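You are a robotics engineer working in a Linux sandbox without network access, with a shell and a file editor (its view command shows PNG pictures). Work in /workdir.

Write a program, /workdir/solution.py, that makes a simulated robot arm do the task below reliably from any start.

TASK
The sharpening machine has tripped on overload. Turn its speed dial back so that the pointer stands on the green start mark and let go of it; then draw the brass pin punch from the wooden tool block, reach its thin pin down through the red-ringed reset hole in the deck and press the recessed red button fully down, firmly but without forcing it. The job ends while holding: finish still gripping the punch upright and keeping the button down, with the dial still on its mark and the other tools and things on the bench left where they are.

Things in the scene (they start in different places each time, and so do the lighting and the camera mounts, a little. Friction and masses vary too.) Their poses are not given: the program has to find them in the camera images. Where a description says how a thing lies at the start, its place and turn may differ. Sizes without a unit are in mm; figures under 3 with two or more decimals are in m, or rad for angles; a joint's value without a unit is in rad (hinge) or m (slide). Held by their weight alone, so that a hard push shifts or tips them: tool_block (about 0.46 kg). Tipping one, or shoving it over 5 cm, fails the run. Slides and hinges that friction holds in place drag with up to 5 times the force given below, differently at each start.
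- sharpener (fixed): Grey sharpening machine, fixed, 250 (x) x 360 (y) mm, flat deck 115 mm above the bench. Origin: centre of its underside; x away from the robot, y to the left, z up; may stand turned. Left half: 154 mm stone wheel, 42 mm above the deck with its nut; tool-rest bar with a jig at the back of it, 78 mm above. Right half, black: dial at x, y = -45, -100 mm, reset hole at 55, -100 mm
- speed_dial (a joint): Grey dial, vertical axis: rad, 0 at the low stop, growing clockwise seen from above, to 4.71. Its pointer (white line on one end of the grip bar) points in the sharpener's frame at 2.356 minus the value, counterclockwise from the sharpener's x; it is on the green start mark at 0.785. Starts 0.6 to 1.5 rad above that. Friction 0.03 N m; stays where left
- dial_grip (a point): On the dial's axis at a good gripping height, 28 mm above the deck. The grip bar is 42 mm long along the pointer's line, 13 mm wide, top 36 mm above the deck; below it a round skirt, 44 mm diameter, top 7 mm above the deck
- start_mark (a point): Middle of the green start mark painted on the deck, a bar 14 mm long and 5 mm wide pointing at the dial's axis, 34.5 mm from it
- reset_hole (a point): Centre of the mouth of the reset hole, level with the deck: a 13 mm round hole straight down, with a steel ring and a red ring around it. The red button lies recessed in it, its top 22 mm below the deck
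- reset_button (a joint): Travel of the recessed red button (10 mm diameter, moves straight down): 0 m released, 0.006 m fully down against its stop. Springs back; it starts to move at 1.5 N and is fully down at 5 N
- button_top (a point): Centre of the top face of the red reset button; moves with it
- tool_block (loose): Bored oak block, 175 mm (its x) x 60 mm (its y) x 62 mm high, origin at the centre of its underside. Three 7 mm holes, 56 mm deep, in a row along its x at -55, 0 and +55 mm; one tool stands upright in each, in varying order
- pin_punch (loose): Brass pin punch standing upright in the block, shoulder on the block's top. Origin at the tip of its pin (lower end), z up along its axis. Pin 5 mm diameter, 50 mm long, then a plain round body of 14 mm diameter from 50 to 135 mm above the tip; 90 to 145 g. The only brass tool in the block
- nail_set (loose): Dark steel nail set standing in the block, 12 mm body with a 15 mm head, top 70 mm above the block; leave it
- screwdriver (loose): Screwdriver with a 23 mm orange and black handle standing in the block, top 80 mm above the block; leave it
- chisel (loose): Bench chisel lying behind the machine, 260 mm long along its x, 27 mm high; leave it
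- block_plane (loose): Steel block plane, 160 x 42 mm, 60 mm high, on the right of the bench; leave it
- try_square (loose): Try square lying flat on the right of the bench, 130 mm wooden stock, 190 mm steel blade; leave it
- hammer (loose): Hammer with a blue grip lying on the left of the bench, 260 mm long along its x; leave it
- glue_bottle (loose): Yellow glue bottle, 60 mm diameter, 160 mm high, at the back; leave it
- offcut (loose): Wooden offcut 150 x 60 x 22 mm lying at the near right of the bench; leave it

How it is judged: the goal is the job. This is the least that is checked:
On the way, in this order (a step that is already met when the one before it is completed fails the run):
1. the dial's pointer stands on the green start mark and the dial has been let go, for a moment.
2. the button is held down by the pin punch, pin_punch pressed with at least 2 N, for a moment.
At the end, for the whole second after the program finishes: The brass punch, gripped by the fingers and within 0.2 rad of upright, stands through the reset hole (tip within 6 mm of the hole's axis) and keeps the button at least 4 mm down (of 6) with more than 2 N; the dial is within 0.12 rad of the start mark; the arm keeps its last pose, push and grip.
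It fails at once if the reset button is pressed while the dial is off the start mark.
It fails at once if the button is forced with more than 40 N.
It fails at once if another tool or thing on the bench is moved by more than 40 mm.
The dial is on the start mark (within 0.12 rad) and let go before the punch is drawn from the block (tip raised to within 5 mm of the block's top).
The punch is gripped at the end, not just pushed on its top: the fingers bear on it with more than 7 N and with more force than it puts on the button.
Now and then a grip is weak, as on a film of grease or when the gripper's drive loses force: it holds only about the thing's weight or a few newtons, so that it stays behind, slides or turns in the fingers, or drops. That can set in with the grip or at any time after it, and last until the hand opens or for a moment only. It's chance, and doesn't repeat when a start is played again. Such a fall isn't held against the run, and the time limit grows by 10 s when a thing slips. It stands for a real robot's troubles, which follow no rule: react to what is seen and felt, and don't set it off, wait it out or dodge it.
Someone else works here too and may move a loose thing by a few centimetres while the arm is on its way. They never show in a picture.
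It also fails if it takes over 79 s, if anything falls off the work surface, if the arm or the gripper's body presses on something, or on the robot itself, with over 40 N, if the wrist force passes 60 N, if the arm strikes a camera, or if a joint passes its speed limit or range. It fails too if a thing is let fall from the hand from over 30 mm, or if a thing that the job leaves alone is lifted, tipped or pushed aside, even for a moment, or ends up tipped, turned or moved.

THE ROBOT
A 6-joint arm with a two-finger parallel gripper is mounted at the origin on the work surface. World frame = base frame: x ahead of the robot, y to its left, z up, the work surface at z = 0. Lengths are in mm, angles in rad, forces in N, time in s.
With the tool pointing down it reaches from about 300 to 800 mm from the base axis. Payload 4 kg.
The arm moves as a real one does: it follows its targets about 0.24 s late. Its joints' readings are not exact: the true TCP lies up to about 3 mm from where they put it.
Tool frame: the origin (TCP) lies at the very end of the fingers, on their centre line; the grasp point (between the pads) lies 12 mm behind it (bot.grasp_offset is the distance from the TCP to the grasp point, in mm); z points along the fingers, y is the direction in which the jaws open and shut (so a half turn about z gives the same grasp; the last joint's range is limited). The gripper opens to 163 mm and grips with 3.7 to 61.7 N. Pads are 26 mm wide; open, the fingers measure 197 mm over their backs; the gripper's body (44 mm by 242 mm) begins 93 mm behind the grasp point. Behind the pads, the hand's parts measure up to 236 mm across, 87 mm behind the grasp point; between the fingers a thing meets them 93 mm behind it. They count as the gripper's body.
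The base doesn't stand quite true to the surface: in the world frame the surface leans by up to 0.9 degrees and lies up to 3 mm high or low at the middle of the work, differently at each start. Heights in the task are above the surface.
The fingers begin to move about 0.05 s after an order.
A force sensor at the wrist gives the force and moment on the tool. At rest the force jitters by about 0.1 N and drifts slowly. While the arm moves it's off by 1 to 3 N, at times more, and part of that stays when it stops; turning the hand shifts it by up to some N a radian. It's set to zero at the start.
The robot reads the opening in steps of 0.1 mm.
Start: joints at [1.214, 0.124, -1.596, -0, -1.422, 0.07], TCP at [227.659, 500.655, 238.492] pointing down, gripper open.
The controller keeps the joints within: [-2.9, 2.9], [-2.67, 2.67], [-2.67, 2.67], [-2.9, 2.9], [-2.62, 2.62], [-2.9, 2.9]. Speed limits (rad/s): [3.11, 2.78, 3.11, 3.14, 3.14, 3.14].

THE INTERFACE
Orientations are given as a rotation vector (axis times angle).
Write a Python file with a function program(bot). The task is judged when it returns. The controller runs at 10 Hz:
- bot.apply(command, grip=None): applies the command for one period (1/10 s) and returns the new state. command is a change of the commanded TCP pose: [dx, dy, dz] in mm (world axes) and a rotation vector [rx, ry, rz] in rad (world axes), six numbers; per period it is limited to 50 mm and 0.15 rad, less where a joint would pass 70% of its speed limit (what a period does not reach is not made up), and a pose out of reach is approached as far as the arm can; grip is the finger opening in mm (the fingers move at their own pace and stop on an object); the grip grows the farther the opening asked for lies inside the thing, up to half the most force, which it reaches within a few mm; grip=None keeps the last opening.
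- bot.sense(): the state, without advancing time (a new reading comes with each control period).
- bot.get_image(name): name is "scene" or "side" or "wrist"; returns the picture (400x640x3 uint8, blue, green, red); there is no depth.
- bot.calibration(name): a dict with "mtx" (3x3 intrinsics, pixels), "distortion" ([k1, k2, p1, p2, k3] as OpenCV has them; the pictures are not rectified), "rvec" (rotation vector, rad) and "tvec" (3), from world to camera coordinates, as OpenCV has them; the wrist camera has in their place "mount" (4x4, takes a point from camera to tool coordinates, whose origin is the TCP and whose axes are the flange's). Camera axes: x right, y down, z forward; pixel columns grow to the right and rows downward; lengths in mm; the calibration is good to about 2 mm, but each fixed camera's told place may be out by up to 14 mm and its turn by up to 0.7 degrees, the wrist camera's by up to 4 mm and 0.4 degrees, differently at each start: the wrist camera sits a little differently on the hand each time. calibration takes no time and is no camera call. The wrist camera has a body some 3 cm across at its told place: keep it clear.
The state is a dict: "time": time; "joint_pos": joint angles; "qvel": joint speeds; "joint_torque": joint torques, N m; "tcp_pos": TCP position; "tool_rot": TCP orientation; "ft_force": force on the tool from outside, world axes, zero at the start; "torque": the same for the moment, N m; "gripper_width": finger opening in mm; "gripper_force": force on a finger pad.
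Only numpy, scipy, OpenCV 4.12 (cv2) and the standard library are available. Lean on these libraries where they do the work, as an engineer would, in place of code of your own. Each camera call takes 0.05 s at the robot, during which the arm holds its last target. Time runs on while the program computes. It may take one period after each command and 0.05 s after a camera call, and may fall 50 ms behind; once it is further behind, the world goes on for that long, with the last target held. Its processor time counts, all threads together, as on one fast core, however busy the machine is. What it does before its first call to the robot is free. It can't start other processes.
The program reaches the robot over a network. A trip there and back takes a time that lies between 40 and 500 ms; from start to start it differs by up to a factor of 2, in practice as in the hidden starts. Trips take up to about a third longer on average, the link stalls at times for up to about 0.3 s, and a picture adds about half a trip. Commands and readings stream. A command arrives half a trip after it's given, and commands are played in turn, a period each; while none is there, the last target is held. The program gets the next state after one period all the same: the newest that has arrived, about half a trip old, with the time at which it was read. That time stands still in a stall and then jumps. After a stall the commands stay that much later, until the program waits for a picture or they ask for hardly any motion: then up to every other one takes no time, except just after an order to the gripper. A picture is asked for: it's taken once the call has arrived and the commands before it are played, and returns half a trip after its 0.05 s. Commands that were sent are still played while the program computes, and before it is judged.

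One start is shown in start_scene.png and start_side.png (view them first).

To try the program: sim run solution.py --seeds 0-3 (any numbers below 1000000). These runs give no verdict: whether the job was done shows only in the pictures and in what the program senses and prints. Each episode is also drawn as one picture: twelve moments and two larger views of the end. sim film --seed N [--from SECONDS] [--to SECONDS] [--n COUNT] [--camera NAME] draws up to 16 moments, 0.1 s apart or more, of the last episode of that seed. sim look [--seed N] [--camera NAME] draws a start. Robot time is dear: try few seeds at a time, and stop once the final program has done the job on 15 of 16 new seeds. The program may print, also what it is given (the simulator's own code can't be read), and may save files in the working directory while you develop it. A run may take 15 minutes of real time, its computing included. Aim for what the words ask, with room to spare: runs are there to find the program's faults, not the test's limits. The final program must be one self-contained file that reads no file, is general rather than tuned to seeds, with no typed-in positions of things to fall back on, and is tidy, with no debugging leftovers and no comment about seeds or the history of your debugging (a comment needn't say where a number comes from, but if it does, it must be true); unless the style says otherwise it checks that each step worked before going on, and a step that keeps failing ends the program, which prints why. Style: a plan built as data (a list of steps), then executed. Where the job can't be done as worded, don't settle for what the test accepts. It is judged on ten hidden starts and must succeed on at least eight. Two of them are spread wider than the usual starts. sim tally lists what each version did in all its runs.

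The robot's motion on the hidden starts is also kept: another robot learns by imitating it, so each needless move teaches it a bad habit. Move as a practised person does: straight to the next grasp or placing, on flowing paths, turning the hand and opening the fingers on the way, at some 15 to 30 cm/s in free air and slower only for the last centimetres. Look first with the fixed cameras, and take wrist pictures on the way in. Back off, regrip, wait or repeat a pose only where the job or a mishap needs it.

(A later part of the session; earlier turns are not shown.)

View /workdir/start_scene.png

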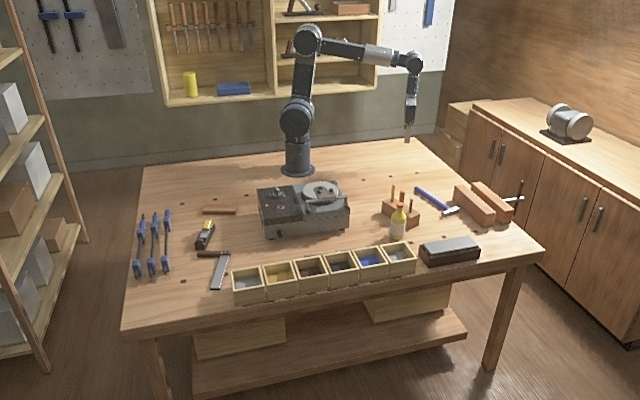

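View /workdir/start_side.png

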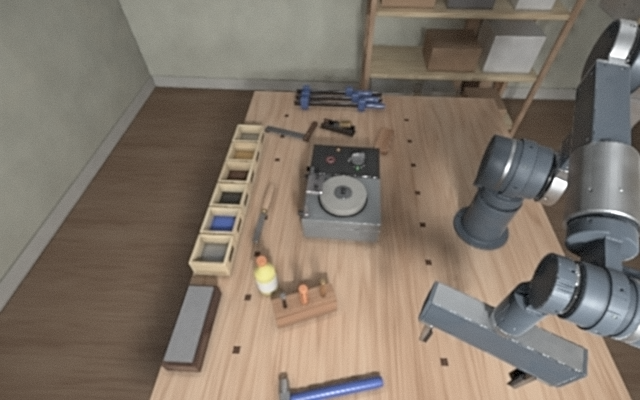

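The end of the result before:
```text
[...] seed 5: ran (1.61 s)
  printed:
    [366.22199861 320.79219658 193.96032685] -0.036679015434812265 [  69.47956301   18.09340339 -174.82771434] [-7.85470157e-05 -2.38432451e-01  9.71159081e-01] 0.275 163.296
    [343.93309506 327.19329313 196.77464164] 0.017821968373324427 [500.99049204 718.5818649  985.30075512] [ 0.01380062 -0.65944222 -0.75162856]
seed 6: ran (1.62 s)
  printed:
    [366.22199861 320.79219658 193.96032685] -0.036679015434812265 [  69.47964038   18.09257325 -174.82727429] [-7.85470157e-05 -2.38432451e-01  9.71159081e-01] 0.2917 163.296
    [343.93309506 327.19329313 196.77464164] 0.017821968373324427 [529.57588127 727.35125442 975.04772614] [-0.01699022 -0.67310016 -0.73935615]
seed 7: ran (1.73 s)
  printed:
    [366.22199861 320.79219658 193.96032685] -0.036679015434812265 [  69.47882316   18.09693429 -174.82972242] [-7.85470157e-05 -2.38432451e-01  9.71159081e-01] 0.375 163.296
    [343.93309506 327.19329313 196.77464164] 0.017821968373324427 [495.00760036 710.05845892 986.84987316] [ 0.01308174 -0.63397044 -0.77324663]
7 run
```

```bash
cd /workdir; cat > fitpad.py <<'E'
import pickle,glob,cv2,numpy as np
from scipy.optimize import least_squares
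from scipy.ndimage import map_coordinates
from scipy.spatial.transform import Rotation as Ro
np.set_printoptions(precision=2,suppress=True,linewidth=200)
o=pickle.load(open(sorted(glob.glob('d/p_*'))[0],'rb'));c=o['wrist'][1]
def proj(P,x):
    R=c['mount'][:3,:3]@Ro.from_rotvec(x[3:]/1000).as_matrix();t=c['mount'][:3,3]+x[:3]
    return cv2.projectPoints((P-t)@R,np.zeros(3),np.zeros(3),c['mtx'],c['distortion'])[0][:,0]
def model(g):
    a,b,d,L,z0,w0=g;w=163.3/2+w0
    S=[((a,w+7,z0),(a,w+1,z0),5),((b,w,z0),(0,w+d,z0),6),((0,w+d,z0),(-b,w,z0),6),((-a,w,z0),(-a,w,-L),14),((-a,w,-L),(-a,w+7,-L),5)]
    P=[];T=[];sg=[]
    for s in (1,-1):
        for p,q,n in S:
            p=np.array(p)*[1,s,1];q=np.array(q)*[1,s,1]
            for u in np.linspace(.2,.8,n): P.append(p+u*(q-p));T.append((q-p)/np.linalg.norm(q-p));sg.append(s)
    return np.array(P),np.array(T),np.array(sg)
def edges(G,g,x,r):
    P,T,sg=model(g);uv=proj(P,x);t=proj(P+T,x)-uv;t/=np.linalg.norm(t,axis=1)[:,None]
    n=np.c_[-t[:,1],t[:,0]]*sg[:,None]
    s=np.arange(-r,r+.01,.125);Q=uv[:,None]+s[None,:,None]*n[:,None]
    v=map_coordinates(G,[Q[...,1],Q[...,0]],order=3);d=np.gradient(v,axis=1)
    return uv+n*s[d.argmax(1)][:,None],n
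Gs=[cv2.GaussianBlur(cv2.imread('d/wrist/%d.png'%i)[...,2].astype('f4'),(0,0),.8) for i in range(24)]
g=np.array([12,10.5,7,60,0,0.]);X=np.zeros((24,6))
for r in (10,8,4,3,2):
    E=[edges(G,g,x,r) for G,x in zip(Gs,X)]
    def res(v):
        g=v[:6];X=v[6:].reshape(-1,6);P=model(g)[0]
        return np.concatenate([((proj(P,x)-e)*n).sum(1)/.4 for x,(e,n) in zip(X,E)]+[(X/[2.5,2.5,2.5,4,4,4]).ravel()])
    s=least_squares(res,np.r_[g,X.ravel()],loss='soft_l1',max_nfev=15);g=s.x[:6];X=s.x[6:].reshape(-1,6)
    print(g,np.median(abs(s.fun))*.4)
print(X,X.mean(0),X.std(0))
print((s.fun[:24*72].reshape(24,72)*.4).mean(0))
E
time python3 fitpad.py
```

```text
[11.75  9.19  5.85 59.01 -3.62 -0.23] 0.16700374281721153
[11.73  8.67  5.96 59.55 -4.6  -0.6 ] 0.09330905270451623
[11.72  8.69  5.96 59.56 -4.61 -0.6 ] 0.11310078152685113
[11.72  8.69  5.96 59.58 -4.62 -0.61] 0.11839252595538433
[11.73  8.69  5.95 59.56 -4.62 -0.6 ] 0.11855846035391458
[[ 1.27 -2.27  0.11  1.46  7.48  2.22]
 [ 1.18  2.35 -0.37 -1.36  2.75  1.72]
 [ 2.17 -0.42 -1.38 -0.2  -1.13 -3.39]
 [-1.14 -0.26  0.75  1.74  2.45  1.27]
 [-1.56 -0.36 -3.93  0.44  3.08  3.38]
 [-3.66 -1.64 -2.56  0.8   3.3  -3.23]
 [-1.02 -1.83  1.71  3.57  4.37  1.61]
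 [-0.81  1.32 -0.21  2.68 -0.43  2.71]
 [ 0.22  1.76 -0.14  0.85 -2.45 -4.22]
 [-0.01 -1.79  0.31 -4.43  1.42 -0.37]
 [ 1.58  2.27 -2.79 -0.42  3.16  2.21]
 [ 2.28 -1.28 -2.39  0.99 -0.75 -3.03]
 [-1.95 -0.88  1.59  0.6   6.94 -1.75]
 [ 0.07 -1.98  1.02 -4.49 -0.49 -2.  ]
 [ 1.39 -1.38 -0.15 -2.33  3.94  0.28]
 [-1.41  2.58  1.13  2.89  6.08 -0.9 ]
 [ 1.63  0.43  1.09 -0.47  0.96 -2.71]
 [-2.91  0.44  1.6   0.27  0.46 -5.76]
 [ 1.58 -1.38  1.68  0.43  3.82 -4.04]
 [ 0.76  1.   -0.7  -3.69  5.09 -5.73]
 [-0.99 -0.4   0.57  2.01  2.67  1.15]
 [-1.64  0.16  0.18 -1.67 -1.73 -0.66]
 [ 0.71 -0.94 -2.27 -0.64  2.6   2.07]
 [ 0.09 -0.62  2.    2.54  1.16 -3.8 ]] [-0.09 -0.21 -0.13  0.07  2.28 -0.96] [1.58 1.43 1.61 2.15 2.62 2.75]
[ 0.08  0.07  0.06  0.11  0.16  0.07  0.02 -0.03  0.08  0.07  0.   -0.01  0.01  0.02  0.01 -0.   -0.01  0.07  0.07  0.04  0.04  0.01 -0.01 -0.06 -0.02 -0.02 -0.05 -0.04 -0.02 -0.09 -0.06  0.05  0.08
  0.06  0.09  0.11 -0.17 -0.17 -0.16 -0.07  0.03 -0.06 -0.04 -0.05 -0.09 -0.07 -0.04  0.02  0.02  0.03  0.03  0.02  0.03  0.    0.01 -0.   -0.02 -0.03  0.01  0.02  0.07  0.04  0.06  0.01  0.02  0.02
  0.02 -0.11 -0.12 -0.09 -0.05 -0.03]

real	0m38.307s
user	0m50.306s
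sys	0m0.164s
```

```bash
cd /workdir; cat > vis.py <<'E'
import itertools

import cv2
import numpy as np
from scipy.ndimage import map_coordinates, maximum_filter
from scipy.optimize import least_squares
from scipy.spatial.transform import Rotation

cv2.setNumThreads(1)

DECK_Z = 115.0
DIAL = np.array([-45.0, -100.0, 0.0])
HOLE = np.array([55.0, -100.0, 0.0])
MARK = np.array([-45.0, -65.5, 0.0])
BLOCK_Z = 62.0
SLOTS = (-55.0, 0.0, 55.0)
PUNCH_TOP, DRIVER_TOP, NAIL_SET_TOP = 85.0, 80.0, 70.0
UP = np.array([0.0, 0.0, 1.0])


class Failure(Exception):
    pass


def turn(yaw):
    return Rotation.from_rotvec([0.0, 0.0, yaw])


def heading(yaw):
    return np.array([np.cos(yaw), np.sin(yaw), 0.0])


def wrap(angle, period=2 * np.pi):
    return (angle + period / 2) % period - period / 2


class View:
    """A picture with the pose (camera to world) of the camera that took it."""

    def __init__(self, image, calibration, rot, pos):
        self.image, self.rot, self.pos = image, rot, pos
        self.mtx, self.dist = calibration["mtx"], calibration["distortion"]

    def project(self, points):
        local = (np.asarray(points, float) - self.pos) @ self.rot
        uv = cv2.projectPoints(local.reshape(-1, 3), np.zeros(3), np.zeros(3), self.mtx, self.dist)[0]
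        return uv.reshape(local.shape[:-1] + (2,))

    def at_height(self, point, z):
        """The point at height z on the line of sight through `point`."""
        return self.pos + (point - self.pos) * (z - self.pos[2]) / (point[2] - self.pos[2])

    def warp(self, origin, du, dv, size):
        """Resample the picture on the grid origin + column * du + row * dv."""
        grid_to_camera = self.rot.T @ np.column_stack([du, dv, origin - self.pos])
        maps = cv2.initUndistortRectifyMap(self.mtx, self.dist, np.linalg.inv(grid_to_camera),
                                           np.eye(3), size, cv2.CV_32FC1)
        return cv2.remap(self.image, *maps, cv2.INTER_LINEAR, borderMode=cv2.BORDER_REPLICATE)


class Plane:
    """A view redrawn as a square top view of a level plane, with colour measures per cell."""

    def __init__(self, view, centre, half, step):
        self.step = step
        self.origin = np.asarray(centre, float) - [half, half, 0.0]
        n = int(2 * half / step) + 1
        self.image = view.warp(self.origin, [step, 0, 0], [0, step, 0], (n, n))
        b, g, r = cv2.split(np.log(self.image.astype(np.float32) + 12))
        self.light = (b + g + r) / 3
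        self.red, self.warm, self.yellow, self.green = r - g, r - b, 2 * g - r - b, g - np.maximum(r, b)

    def point(self, row, col):
        return self.origin + [col * self.step, row * self.step, 0.0]

    def sample(self, values, points):
        cell = (np.asarray(points)[..., :2] - self.origin[:2]) / self.step
        flat = cell.reshape(-1, 2)
        return map_coordinates(values, [flat[:, 1], flat[:, 0]], order=1, mode="nearest").reshape(cell.shape[:-1])

    def blur(self, values, sigma):
        return cv2.GaussianBlur(values, (0, 0), sigma / self.step)

    def ring_mean(self, values, inner, outer):
        n = int(outer / self.step) + 1
        radius = np.hypot(*np.mgrid[-n:n + 1, -n:n + 1]) * self.step
        kernel = ((radius >= inner) & (radius <= outer)).astype(np.float32)
        return cv2.filter2D(values, -1, kernel / kernel.sum())

    def peaks(self, values, count, apart):
        rows, cols = np.nonzero(values == maximum_filter(values, int(2 * apart / self.step) + 1))
        best = np.argsort(-values[rows, cols])[:count]
        return [(float(values[rows[i], cols[i]]), self.point(rows[i], cols[i])) for i in best]


WORK_CENTRE, WORK_HALF = np.array([550.0, 0.0, 0.0]), 600.0


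def find_machine(view):
    """Rough deck centre and yaw: a colourless rectangle whose right half is dark."""
    deck = Plane(view, WORK_CENTRE + DECK_Z * UP, WORK_HALF - 100, 6.0)
    grey = np.clip(1.5 - np.abs(deck.warm) / 0.15, 0, 1)
    light = np.clip(deck.light - np.median(deck.light), -0.9, 0.0)
    ys, xs = np.mgrid[-42:43, -42:43] * deck.step
    best = (-np.inf,)
    for yaw in np.arange(-1.2, 1.21, 0.08):
        x, y = xs * np.cos(yaw) + ys * np.sin(yaw), ys * np.cos(yaw) - xs * np.sin(yaw)

        def box(half_x, y0, y1):
            return (np.abs(x) < half_x) & (y > y0) & (y < y1)

        def contrast(values, plus, minus):
            return cv2.filter2D(values, -1, np.float32(plus / plus.sum() - minus / minus.sum()))

        body, panel = box(125, -180, 180), box(125, -180, -20)
        score = contrast(grey, body, box(155, -210, 0) & ~body) + contrast(light, box(155, -210, 10) & ~panel, panel)
        _, top, _, (col, row) = cv2.minMaxLoc(score)
        if top > best[0]:
            best = (top, deck.point(row, col), yaw)
    return best


def find_block(view):
    """Rough top of the punch and yaw of the block: a reddish box with an orange and a dark tool in it."""
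    top, low, high = (Plane(view, WORK_CENTRE + (BLOCK_Z + h) * UP, WORK_HALF, 4.0) for h in (0, 22, 60))
    reddish = np.clip(top.red - np.median(top.red), 0, 0.2) / 0.2
    orange = high.blur(high.red + 0.3 * high.light, 6)
    orange = orange - high.blur(orange, 40)
    steel = low.blur(-low.light - low.warm, 4)
    brass = high.blur(high.warm, 4)
    gx, gy = (g.ravel() for g in np.meshgrid(np.arange(-110, 111, 10.0), np.arange(-55, 51, 10.0)))
    grid = np.column_stack([gx, gy, 0 * gx])
    inside = (np.abs(gx) < 87) & (np.abs(gy) < 30)
    outside = (np.abs(gx) > 95) | (gy < -35)
    best = (-np.inf,)
    for strength, driver in high.peaks(orange, 6, 30):
        for yaw, slot in itertools.product(np.arange(-1.5, 1.51, 0.075), SLOTS):
            centre = driver - slot * heading(yaw)
            seen = top.sample(reddish, centre + turn(yaw).apply(grid))
            score = 2 * strength + seen[inside].mean() - seen[outside].mean()
            if score > best[0]:
                best = (score, centre, yaw, slot)
    score, centre, yaw, slot = best
    others = np.array([centre + s * heading(yaw) for s in SLOTS if s != slot])
    near = others[:, None] + np.linspace(-8, 8, 5)[:, None] * heading(yaw)
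    nail_set = low.sample(steel, near).max(1) - high.sample(brass, near).min(1)
    punch = others[np.argmin(nail_set)]
    return score, np.r_[punch[:2], BLOCK_Z + PUNCH_TOP], yaw, abs(np.diff(nail_set)[0])
E
cat > t1.py <<'E'
from vis import *
import pickle,glob,time
c=pickle.load(open(sorted(glob.glob('d/p_*'))[0],'rb'))['side'][1]
R=cv2.Rodrigues(c['rvec'])[0];out=[]
for i in range(48):
    im=cv2.imread('d/side/%d.png'%i);v=View(im,c,R.T,-R.T@c['tvec'])
    t=time.time();m=find_machine(v);t1=time.time();b=find_block(v);t2=time.time()
    print(i,round(m[0],2),m[1],round(m[2],2),'|',round(b[0],2),b[1].round(),round(b[2],2),round(b[3],2),round(t1-t,3),round(t2-t1,3))
    im=im.copy()
    for p in (m[1]+turn(m[2]).apply(DIAL),m[1]+turn(m[2]).apply(HOLE),b[1]): cv2.circle(im,np.int32(v.project(p).round()),3,(0,255,0))
    P=b[1]-85*UP+np.outer([-60,60],heading(b[2]));cv2.polylines(im,[np.int32(v.project(P).round())],False,(255,0,0))
    out.append(im[110:390,210:450])
cv2.imwrite('d/v.png',np.vstack([np.hstack(out[i:i+8]) for i in range(0,48,8)]))
E
python3 t1.py
```

View /workdir/d/v.png

```text
0 1.27 [ 464. -122.  115.] -0.16 | 0.51 [ 498. -262.  147.] 1.42 0.17 0.634 0.079
1 1.45 [464.  52. 115.] 0.24 | 0.59 [766. 194. 147.] -1.35 0.1 0.633 0.077
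2 1.31 [ 590. -104.  115.] 0.08 | 0.46 [-62. 114. 147.] -1.35 0.03 0.635 0.074
3 1.35 [ 566. -128.  115.] 0.32 | 0.5 [790. 175. 147.] -1.28 0.24 0.629 0.078
4 1.31 [554.  34. 115.] -0.24 | 0.81 [604. 264. 147.] -0.23 0.43 0.641 0.075
5 1.25 [560. -74. 115.] -0.08 | 0.77 [631. 232. 147.] -0.3 0.54 0.645 0.074
6 1.43 [500.  22. 115.] -0.24 | 0.91 [593. 236. 147.] -0.38 0.25 0.635 0.074
7 1.21 [536. -86. 115.] -0.48 | 0.47 [ 534. -242.  147.] 1.42 0.03 0.633 0.075
8 1.25 [464.  -8. 115.] 0.0 | 0.41 [-42. 142. 147.] 1.5 0.01 0.635 0.076
9 1.3 [494. -44. 115.] -0.08 | 0.54 [487. 325. 147.] -0.23 0.48 0.644 0.079
10 1.15 [518.  10. 115.] -0.08 | 0.64 [476. 416. 147.] 0.15 0.07 0.633 0.077
11 1.2 [ 560. -140.  115.] -0.48 | 0.64 [547. 369. 147.] -0.23 0.41 0.635 0.077
12 1.2 [446.  64. 115.] 0.4 | 0.71 [507. 396. 147.] -0.38 0.44 0.635 0.076
13 1.38 [488.   4. 115.] -0.16 | 0.67 [371. 401. 147.] -0.23 0.5 0.658 0.077
14 1.32 [506.  22. 115.] 0.56 | 0.78 [508. 392. 147.] -0.23 0.16 0.636 0.08
15 1.33 [512.   4. 115.] -0.24 | 0.86 [509. 323. 147.] -0.6 0.13 0.637 0.079
16 1.2 [ 482. -170.  115.] -0.4 | 0.96 [521. 291. 147.] 0.52 0.55 0.633 0.077
17 1.22 [ 560. -242.  115.] -0.4 | 0.7 [487. 396. 147.] 0.3 0.03 0.639 0.078
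18 1.35 [488. -38. 115.] 0.24 | 0.82 [501. 400. 147.] -0.3 0.43 0.629 0.073
19 1.27 [560. -92. 115.] -0.72 | 0.76 [617. 336. 147.] -0.08 0.58 0.634 0.073
20 1.42 [500. -92. 115.] -0.24 | 0.75 [465. 188. 147.] 0.07 0.64 0.636 0.072
21 1.43 [470. -68. 115.] 0.0 | 0.56 [-42. 154. 147.] 1.5 0.14 0.64 0.078
22 1.09 [ 560. -140.  115.] 0.08 | 0.74 [538. 420. 147.] 0.52 0.31 0.643 0.077
23 1.46 [554.  28. 115.] -0.16 | 0.81 [384. 332. 147.] -0.15 0.44 0.633 0.08
24 1.53 [608. -62. 115.] -0.08 | 0.78 [464. 216. 147.] -0.15 0.58 0.637 0.078
25 1.3 [566. -56. 115.] -0.16 | 0.57 [420. 356. 147.] 0.37 0.12 0.642 0.078
26 1.38 [ 416. -158.  115.] 0.32 | 0.67 [521. 365. 147.] 0.22 0.47 0.641 0.077
27 1.36 [548. -32. 115.] 0.32 | 0.58 [ 646. -213.  147.] -1.42 0.12 0.636 0.076
28 1.34 [596.  -2. 115.] 0.0 | 0.87 [463. 424. 147.] 0.15 0.42 0.64 0.079
29 1.08 [ 500. -158.  115.] 0.08 | 0.7 [452. 176. 147.] -0.23 0.58 0.651 0.076
30 1.22 [ 500. -188.  115.] 0.0 | 0.87 [497. 347. 147.] -0.6 0.0 0.644 0.075
31 1.32 [ 470. -146.  115.] 0.08 | 0.81 [560. 260. 147.] -0.08 0.43 0.642 0.076
32 1.39 [512.  -2. 115.] 0.4 | 0.72 [471. 468. 147.] -0.0 0.39 0.641 0.078
33 1.23 [ 524. -182.  115.] 0.08 | 0.73 [492. 208. 147.] -0.15 0.32 0.651 0.077
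34 1.33 [554. -68. 115.] -0.24 | 0.74 [568. 344. 147.] 0.07 0.42 0.645 0.079
35 1.24 [ 530. -134.  115.] 0.4 | 0.88 [456. 288. 147.] 0.07 0.58 0.657 0.08
36 1.4 [518. -32. 115.] 0.08 | 0.69 [517. 322. 147.] 0.6 0.5 0.661 0.079
37 1.31 [548. -50. 115.] 0.08 | 0.73 [587. 416. 147.] -0.08 0.12 0.65 0.079
38 1.34 [626. -14. 115.] -0.24 | 0.84 [440. 240. 147.] -0.0 0.55 0.658 0.08
39 1.35 [482. -26. 115.] 0.0 | 0.69 [568. 316. 147.] -0.15 0.23 0.657 0.079
40 1.41 [548.  16. 115.] -0.16 | 0.91 [493. 324. 147.] -0.38 0.51 0.647 0.08
41 1.27 [482. -98. 115.] 0.0 | 0.46 [761. 192. 147.] -1.05 0.21 0.65 0.083
42 1.35 [494.  -2. 115.] 0.4 | 0.78 [569. 372. 147.] -0.3 0.01 0.647 0.078
43 1.49 [458. -68. 115.] 0.32 | 0.52 [530. -85. 147.] -1.5 0.15 0.64 0.078
44 1.22 [ 578. -128.  115.] 0.48 | 0.64 [586. 316. 147.] -0.53 0.01 0.649 0.079
45 1.41 [512.  22. 115.] 0.24 | 0.91 [515. 316. 147.] -0.0 0.62 0.644 0.078
46 1.27 [ 524. -236.  115.] 0.0 | 0.63 [536. 260. 147.] 0.15 0.37 0.651 0.077
47 1.39 [530. -14. 115.] -0.56 | 0.49 [793. 262. 147.] -0.98 0.3 0.648 0.081
```

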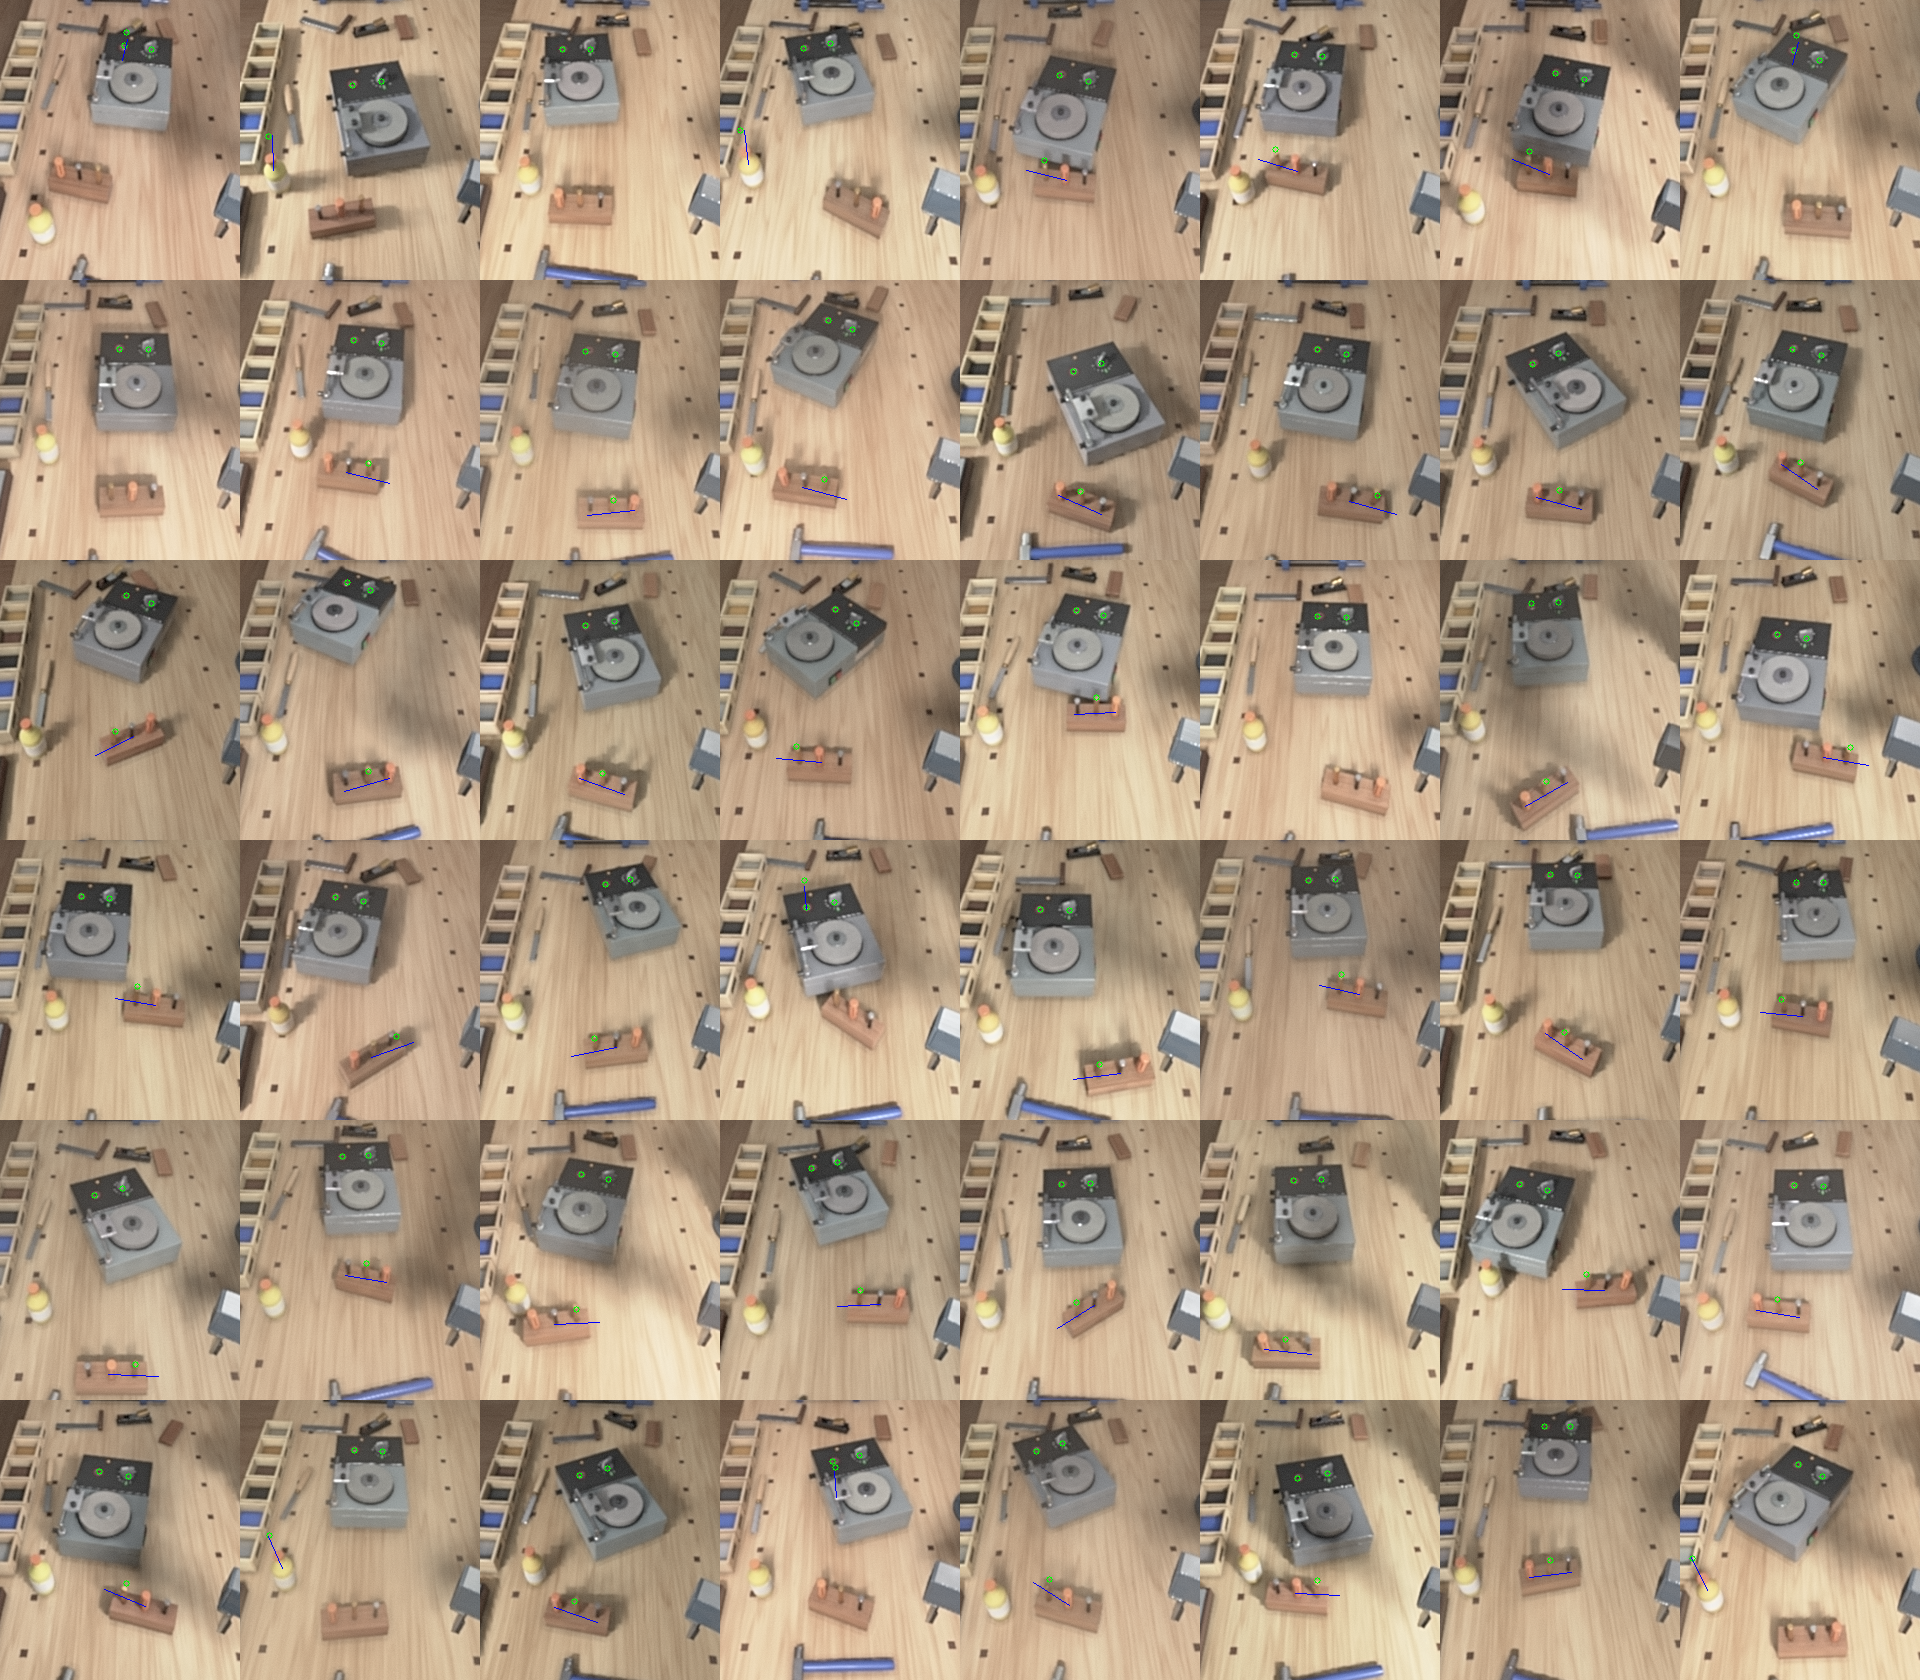

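```bash
cd /workdir; python3 - <<'E'
s=open('vis.py').read()
s=s[:s.index('WORK_CENTRE, WORK_HALF')]+'''WORK_CENTRE, WORK_HALF = np.array([550.0, 50.0, 0.0]), 520.0


def best_pose(plane, yaws, layers, score):
    """Search a plane for the place and yaw with the highest score(mean), where mean(layer, x0, x1, y0, y1)
    gives, for every place at once, the mean of a layer over that box in the thing's own frame."""
    n, step, margin = len(plane.light), plane.step, int(220 / plane.step)
    best = (-np.inf,)
    for yaw in yaws:
        to_plane = cv2.getRotationMatrix2D((n / 2, n / 2), -np.degrees(yaw), 1.0)
        to_plane[:, 2] -= to_plane[:, :2] @ [margin, margin]
        sums = {name: cv2.integral(cv2.warpAffine(values, to_plane, (n + 2 * margin,) * 2,
                                                  flags=cv2.INTER_LINEAR | cv2.WARP_INVERSE_MAP), sdepth=cv2.CV_32F)
                for name, values in layers.items()}

        def mean(name, *box):
            x0, x1, y0, y1 = (margin + round(edge / step + 0.5) for edge in box)
            rows = sums[name][y1:y1 + n] - sums[name][y0:y0 + n]
            return (rows[:, x1:x1 + n] - rows[:, x0:x0 + n]) / ((x1 - x0) * (y1 - y0))

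        _, top, _, (col, row) = cv2.minMaxLoc(score(mean))
        if top > best[0]:
            best = (top, plane.point(*(to_plane @ [col + margin, row + margin, 1])[::-1]), yaw)
    return best


def find_machine(view):
    """Rough deck centre and yaw: a colourless rectangle whose right half is dark."""
    deck = Plane(view, WORK_CENTRE + DECK_Z * UP, WORK_HALF, 8.0)
    grey = np.clip(1.5 - np.abs(deck.warm) / 0.15, 0, 1)
    dark = np.clip(np.median(deck.light) - deck.light, 0, 0.9)

    def score(mean):
        def beside(layer):
            return (mean(layer, -155, -125, -180, 0) + mean(layer, 125, 155, -180, 0)
                    + mean(layer, -125, 125, -210, -180) + mean("dark", -125, 125, -20, 10)) / 4

        return (mean("grey", -125, 125, -180, 180) - beside("grey")
                + mean("dark", -125, 125, -180, -20) - beside("dark"))

    return best_pose(deck, np.arange(-1.2, 1.21, 0.08), {"grey": grey, "dark": dark}, score)


def find_block(view):
    """Rough top of the punch and yaw of the block: a dull red box with an orange and a steel tool in it."""
    top, low, high = (Plane(view, WORK_CENTRE + (BLOCK_Z + h) * UP, WORK_HALF, 5.0) for h in (0, 22, 55))
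    bench = np.abs(top.warm - np.median(top.warm)) < 0.1
    red, light = np.median(top.red[bench]), np.median(top.light[bench])
    oak = np.clip((top.red - red) / 0.1, 0, 1) * np.clip((light - top.light) / 0.25, 0.3, 1)
    orange = np.clip((high.red - red - 0.05) / 0.2, 0, 1) * np.clip(1 + (high.light - light + 0.35) / 0.3, 0, 1)

    def score(mean):
        around = (mean("oak", -110, -90, -30, 30) + mean("oak", 90, 110, -30, 30)) / 2 + mean("oak", -85, 85, -55, -35)
        driver = np.max([mean("orange", s - 8, s + 8, -12, 12) for s in SLOTS], axis=0)
        return mean("oak", -85, 85, -30, 30) - 0.7 * around + 0.5 * driver

    strength, centre, yaw = best_pose(top, np.arange(-1.2, 1.21, 0.1), {"oak": oak, "orange": orange}, score)
    slots = np.array([centre + s * heading(yaw) for s in SLOTS])
    near = slots[:, None] + np.linspace(-12, 12, 9)[:, None] * heading(yaw)
    driver = np.argmax(high.sample(orange, near).mean(1))
    steel = -low.sample(low.light + low.warm, near).min(1) - high.sample(high.warm, near).min(1)
    steel[driver] = np.inf
    return strength, np.r_[slots[np.argmin(steel), :2], BLOCK_Z + PUNCH_TOP], yaw, np.diff(np.sort(steel))[0]
'''
open('vis.py','w').write(s)
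E
python3 t1.py
```

View /workdir/d/v.png

```text
0 1.28 [ 466.08908581 -114.14181861  115.        ] -0.16 | 0.62 [565. 265. 147.] 0.0 0.71 0.03 0.058
1 1.4 [459.88285379  51.55811787 115.        ] 0.24 | 0.95 [504. 354. 147.] 0.3 0.54 0.029 0.057
2 1.31 [ 587.04204394 -107.87718595  115.        ] 0.08 | 0.59 [ 369. -365.  147.] -1.2 0.0 0.029 0.057
3 1.3 [ 558.74520669 -125.62595306  115.        ] 0.32 | 0.62 [454. 341. 147.] -0.9 0.18 0.029 0.055
4 1.31 [553.13129937  33.62243    115.        ] -0.24 | 0.57 [ 426. -362.  147.] 1.2 0.04 0.028 0.055
5 1.23 [561.88690631 -72.87709292 115.        ] -0.16 | 0.87 [627. 234. 147.] -0.2 0.55 0.028 0.054
6 1.42 [500.80221354  21.72004467 115.        ] -0.24 | 0.87 [596. 235. 147.] -0.3 0.53 0.029 0.056
7 1.18 [539.16888481 -87.09584694 115.        ] -0.48 | 0.38 [461. 372. 147.] 0.3 0.27 0.028 0.055
8 1.22 [470.  -6. 115.] 0.0 | 0.54 [ 392. -410.  147.] -1.2 0.05 0.027 0.054
9 1.29 [494.17484188 -41.52460654 115.        ] -0.08 | 0.51 [ 318. -304.  147.] -1.2 0.02 0.028 0.055
10 1.14 [518.07308932   7.12509105 115.        ] -0.16 | 0.57 [ 308. -265.  147.] -1.2 0.08 0.029 0.056
11 1.16 [ 557.02068067 -134.01828498  115.        ] -0.4 | 0.62 [540. 355. 147.] 0.0 0.44 0.028 0.055
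12 1.18 [449.01263475  66.0686842  115.        ] 0.4 | 0.66 [443. 393. 147.] -0.1 0.03 0.028 0.056
13 1.35 [485.2072706    4.32545539 115.        ] -0.16 | 0.79 [370. 385. 147.] 0.0 0.62 0.029 0.057
14 1.28 [505.28943813  18.73980768 115.        ] 0.56 | 0.81 [505. 390. 147.] 0.0 0.67 0.029 0.058
15 1.3 [512.54037912   2.37539505 115.        ] -0.24 | 0.79 [503. 315. 147.] -0.4 0.46 0.029 0.056
16 1.19 [ 483.63383783 -163.79027348  115.        ] -0.4 | 0.94 [523. 282. 147.] 0.4 0.71 0.032 0.057
17 1.22 [ 556.47895957 -238.0168741   115.        ] -0.4 | 0.64 [545. 375. 147.] 0.0 0.11 0.029 0.055
18 1.32 [488.57138871 -32.01800291 115.        ] 0.24 | 0.9 [1040. -440.  147.] 0.0 0.02 0.029 0.058
19 1.28 [557.96702834 -93.13348594 115.        ] -0.72 | 0.62 [615. 335. 147.] 0.0 0.7 0.028 0.056
20 1.39 [499.39325179 -85.00396775 115.        ] -0.24 | 0.78 [ 403. -353.  147.] 1.2 0.11 0.029 0.054
21 1.42 [470. -70. 115.] 0.0 | 0.55 [462. 372. 147.] -0.5 0.67 0.029 0.056
22 1.14 [ 555.03491326 -128.16182079  115.        ] 0.16 | 0.56 [ 424. -340.  147.] 1.2 0.04 0.028 0.055
23 1.43 [553.48799935  25.72036324 115.        ] -0.16 | 0.73 [390. 325. 147.] 0.0 0.21 0.029 0.057
24 1.5 [605.17731543 -58.44946592 115.        ] -0.08 | 0.78 [466. 214. 147.] -0.1 0.69 0.029 0.073
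25 1.26 [564.43599762 -57.08145639 115.        ] -0.16 | 0.7 [416. 356. 147.] 0.4 0.23 0.029 0.056
26 1.33 [ 417.02224151 -155.7357711   115.        ] 0.32 | 0.59 [520. 348. 147.] 0.1 0.67 0.029 0.058
27 1.31 [543.73458356 -29.46628796 115.        ] 0.32 | 0.6 [ 368. -473.  147.] -1.2 0.19 0.029 0.055
28 1.34 [598.   2. 115.] 0.0 | 0.78 [ 366. -344.  147.] -1.2 0.01 0.028 0.054
29 1.13 [ 495.18498544 -163.39547848  115.        ] 0.08 | 0.59 [453. 177. 147.] -0.2 0.66 0.028 0.056
30 1.21 [ 502. -190.  115.] 0.0 | 0.74 [486. 337. 147.] -0.3 0.18 0.029 0.058
31 1.32 [ 469.34379184 -141.39019018  115.        ] 0.08 | 0.82 [553. 233. 147.] -0.3 0.7 0.029 0.057
32 1.36 [512.75540068  -2.52329632 115.        ] 0.4 | 0.6 [ 329. -262.  147.] -1.2 0.01 0.032 0.08
33 1.23 [ 520.3868615  -177.42635312  115.        ] 0.08 | 0.62 [491. 195. 147.] -0.4 0.12 0.043 0.078
34 1.3 [553.62395863 -65.33087862 115.        ] -0.24 | 0.66 [ 377. -346.  147.] -1.2 0.1 0.028 0.055
35 1.22 [ 525.75850874 -135.99583725  115.        ] 0.4 | 0.75 [ 319. -375.  147.] 1.2 0.09 0.028 0.056
36 1.38 [516.85355922 -33.24758986 115.        ] 0.08 | 0.79 [ 335. -346.  147.] -1.2 0.0 0.029 0.054
37 1.29 [550.02984892 -46.63914696 115.        ] 0.08 | 0.59 [590. 410. 147.] 0.0 0.44 0.028 0.055
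38 1.28 [623.23185331 -16.47659531 115.        ] -0.24 | 0.84 [435. 230. 147.] 0.0 0.78 0.028 0.055
39 1.34 [486. -30. 115.] 0.0 | 0.68 [ 347. -401.  147.] 1.2 0.13 0.028 0.06
40 1.39 [552.2134537   17.82254497 115.        ] -0.16 | 0.95 [ 293. -429.  147.] 1.2 0.0 0.042 0.067
41 1.3 [ 486. -102.  115.] 0.0 | 0.69 [ 336. -431.  147.] -1.2 0.04 0.03 0.058
42 1.31 [488.72801    -2.5293492 115.       ] 0.48 | 0.76 [561. 366. 147.] -0.1 0.49 0.028 0.054
43 1.47 [455.1245159  -67.25856112 115.        ] 0.32 | 0.69 [ 363. -448.  147.] -1.2 0.01 0.029 0.056
44 1.23 [ 580.20632283 -126.26987725  115.        ] 0.48 | 0.52 [ 340. -333.  147.] -1.2 0.03 0.028 0.053
45 1.39 [516.01518164  24.11432494 115.        ] 0.24 | 0.66 [515. 315. 147.] 0.0 0.61 0.029 0.056
46 1.25 [ 526. -238.  115.] 0.0 | 0.63 [536. 249. 147.] 0.3 0.59 0.028 0.054
47 1.38 [528.04639987  -9.98758192 115.        ] -0.56 | 0.86 [ 386. -341.  147.] 1.2 0.05 0.028 0.056
```

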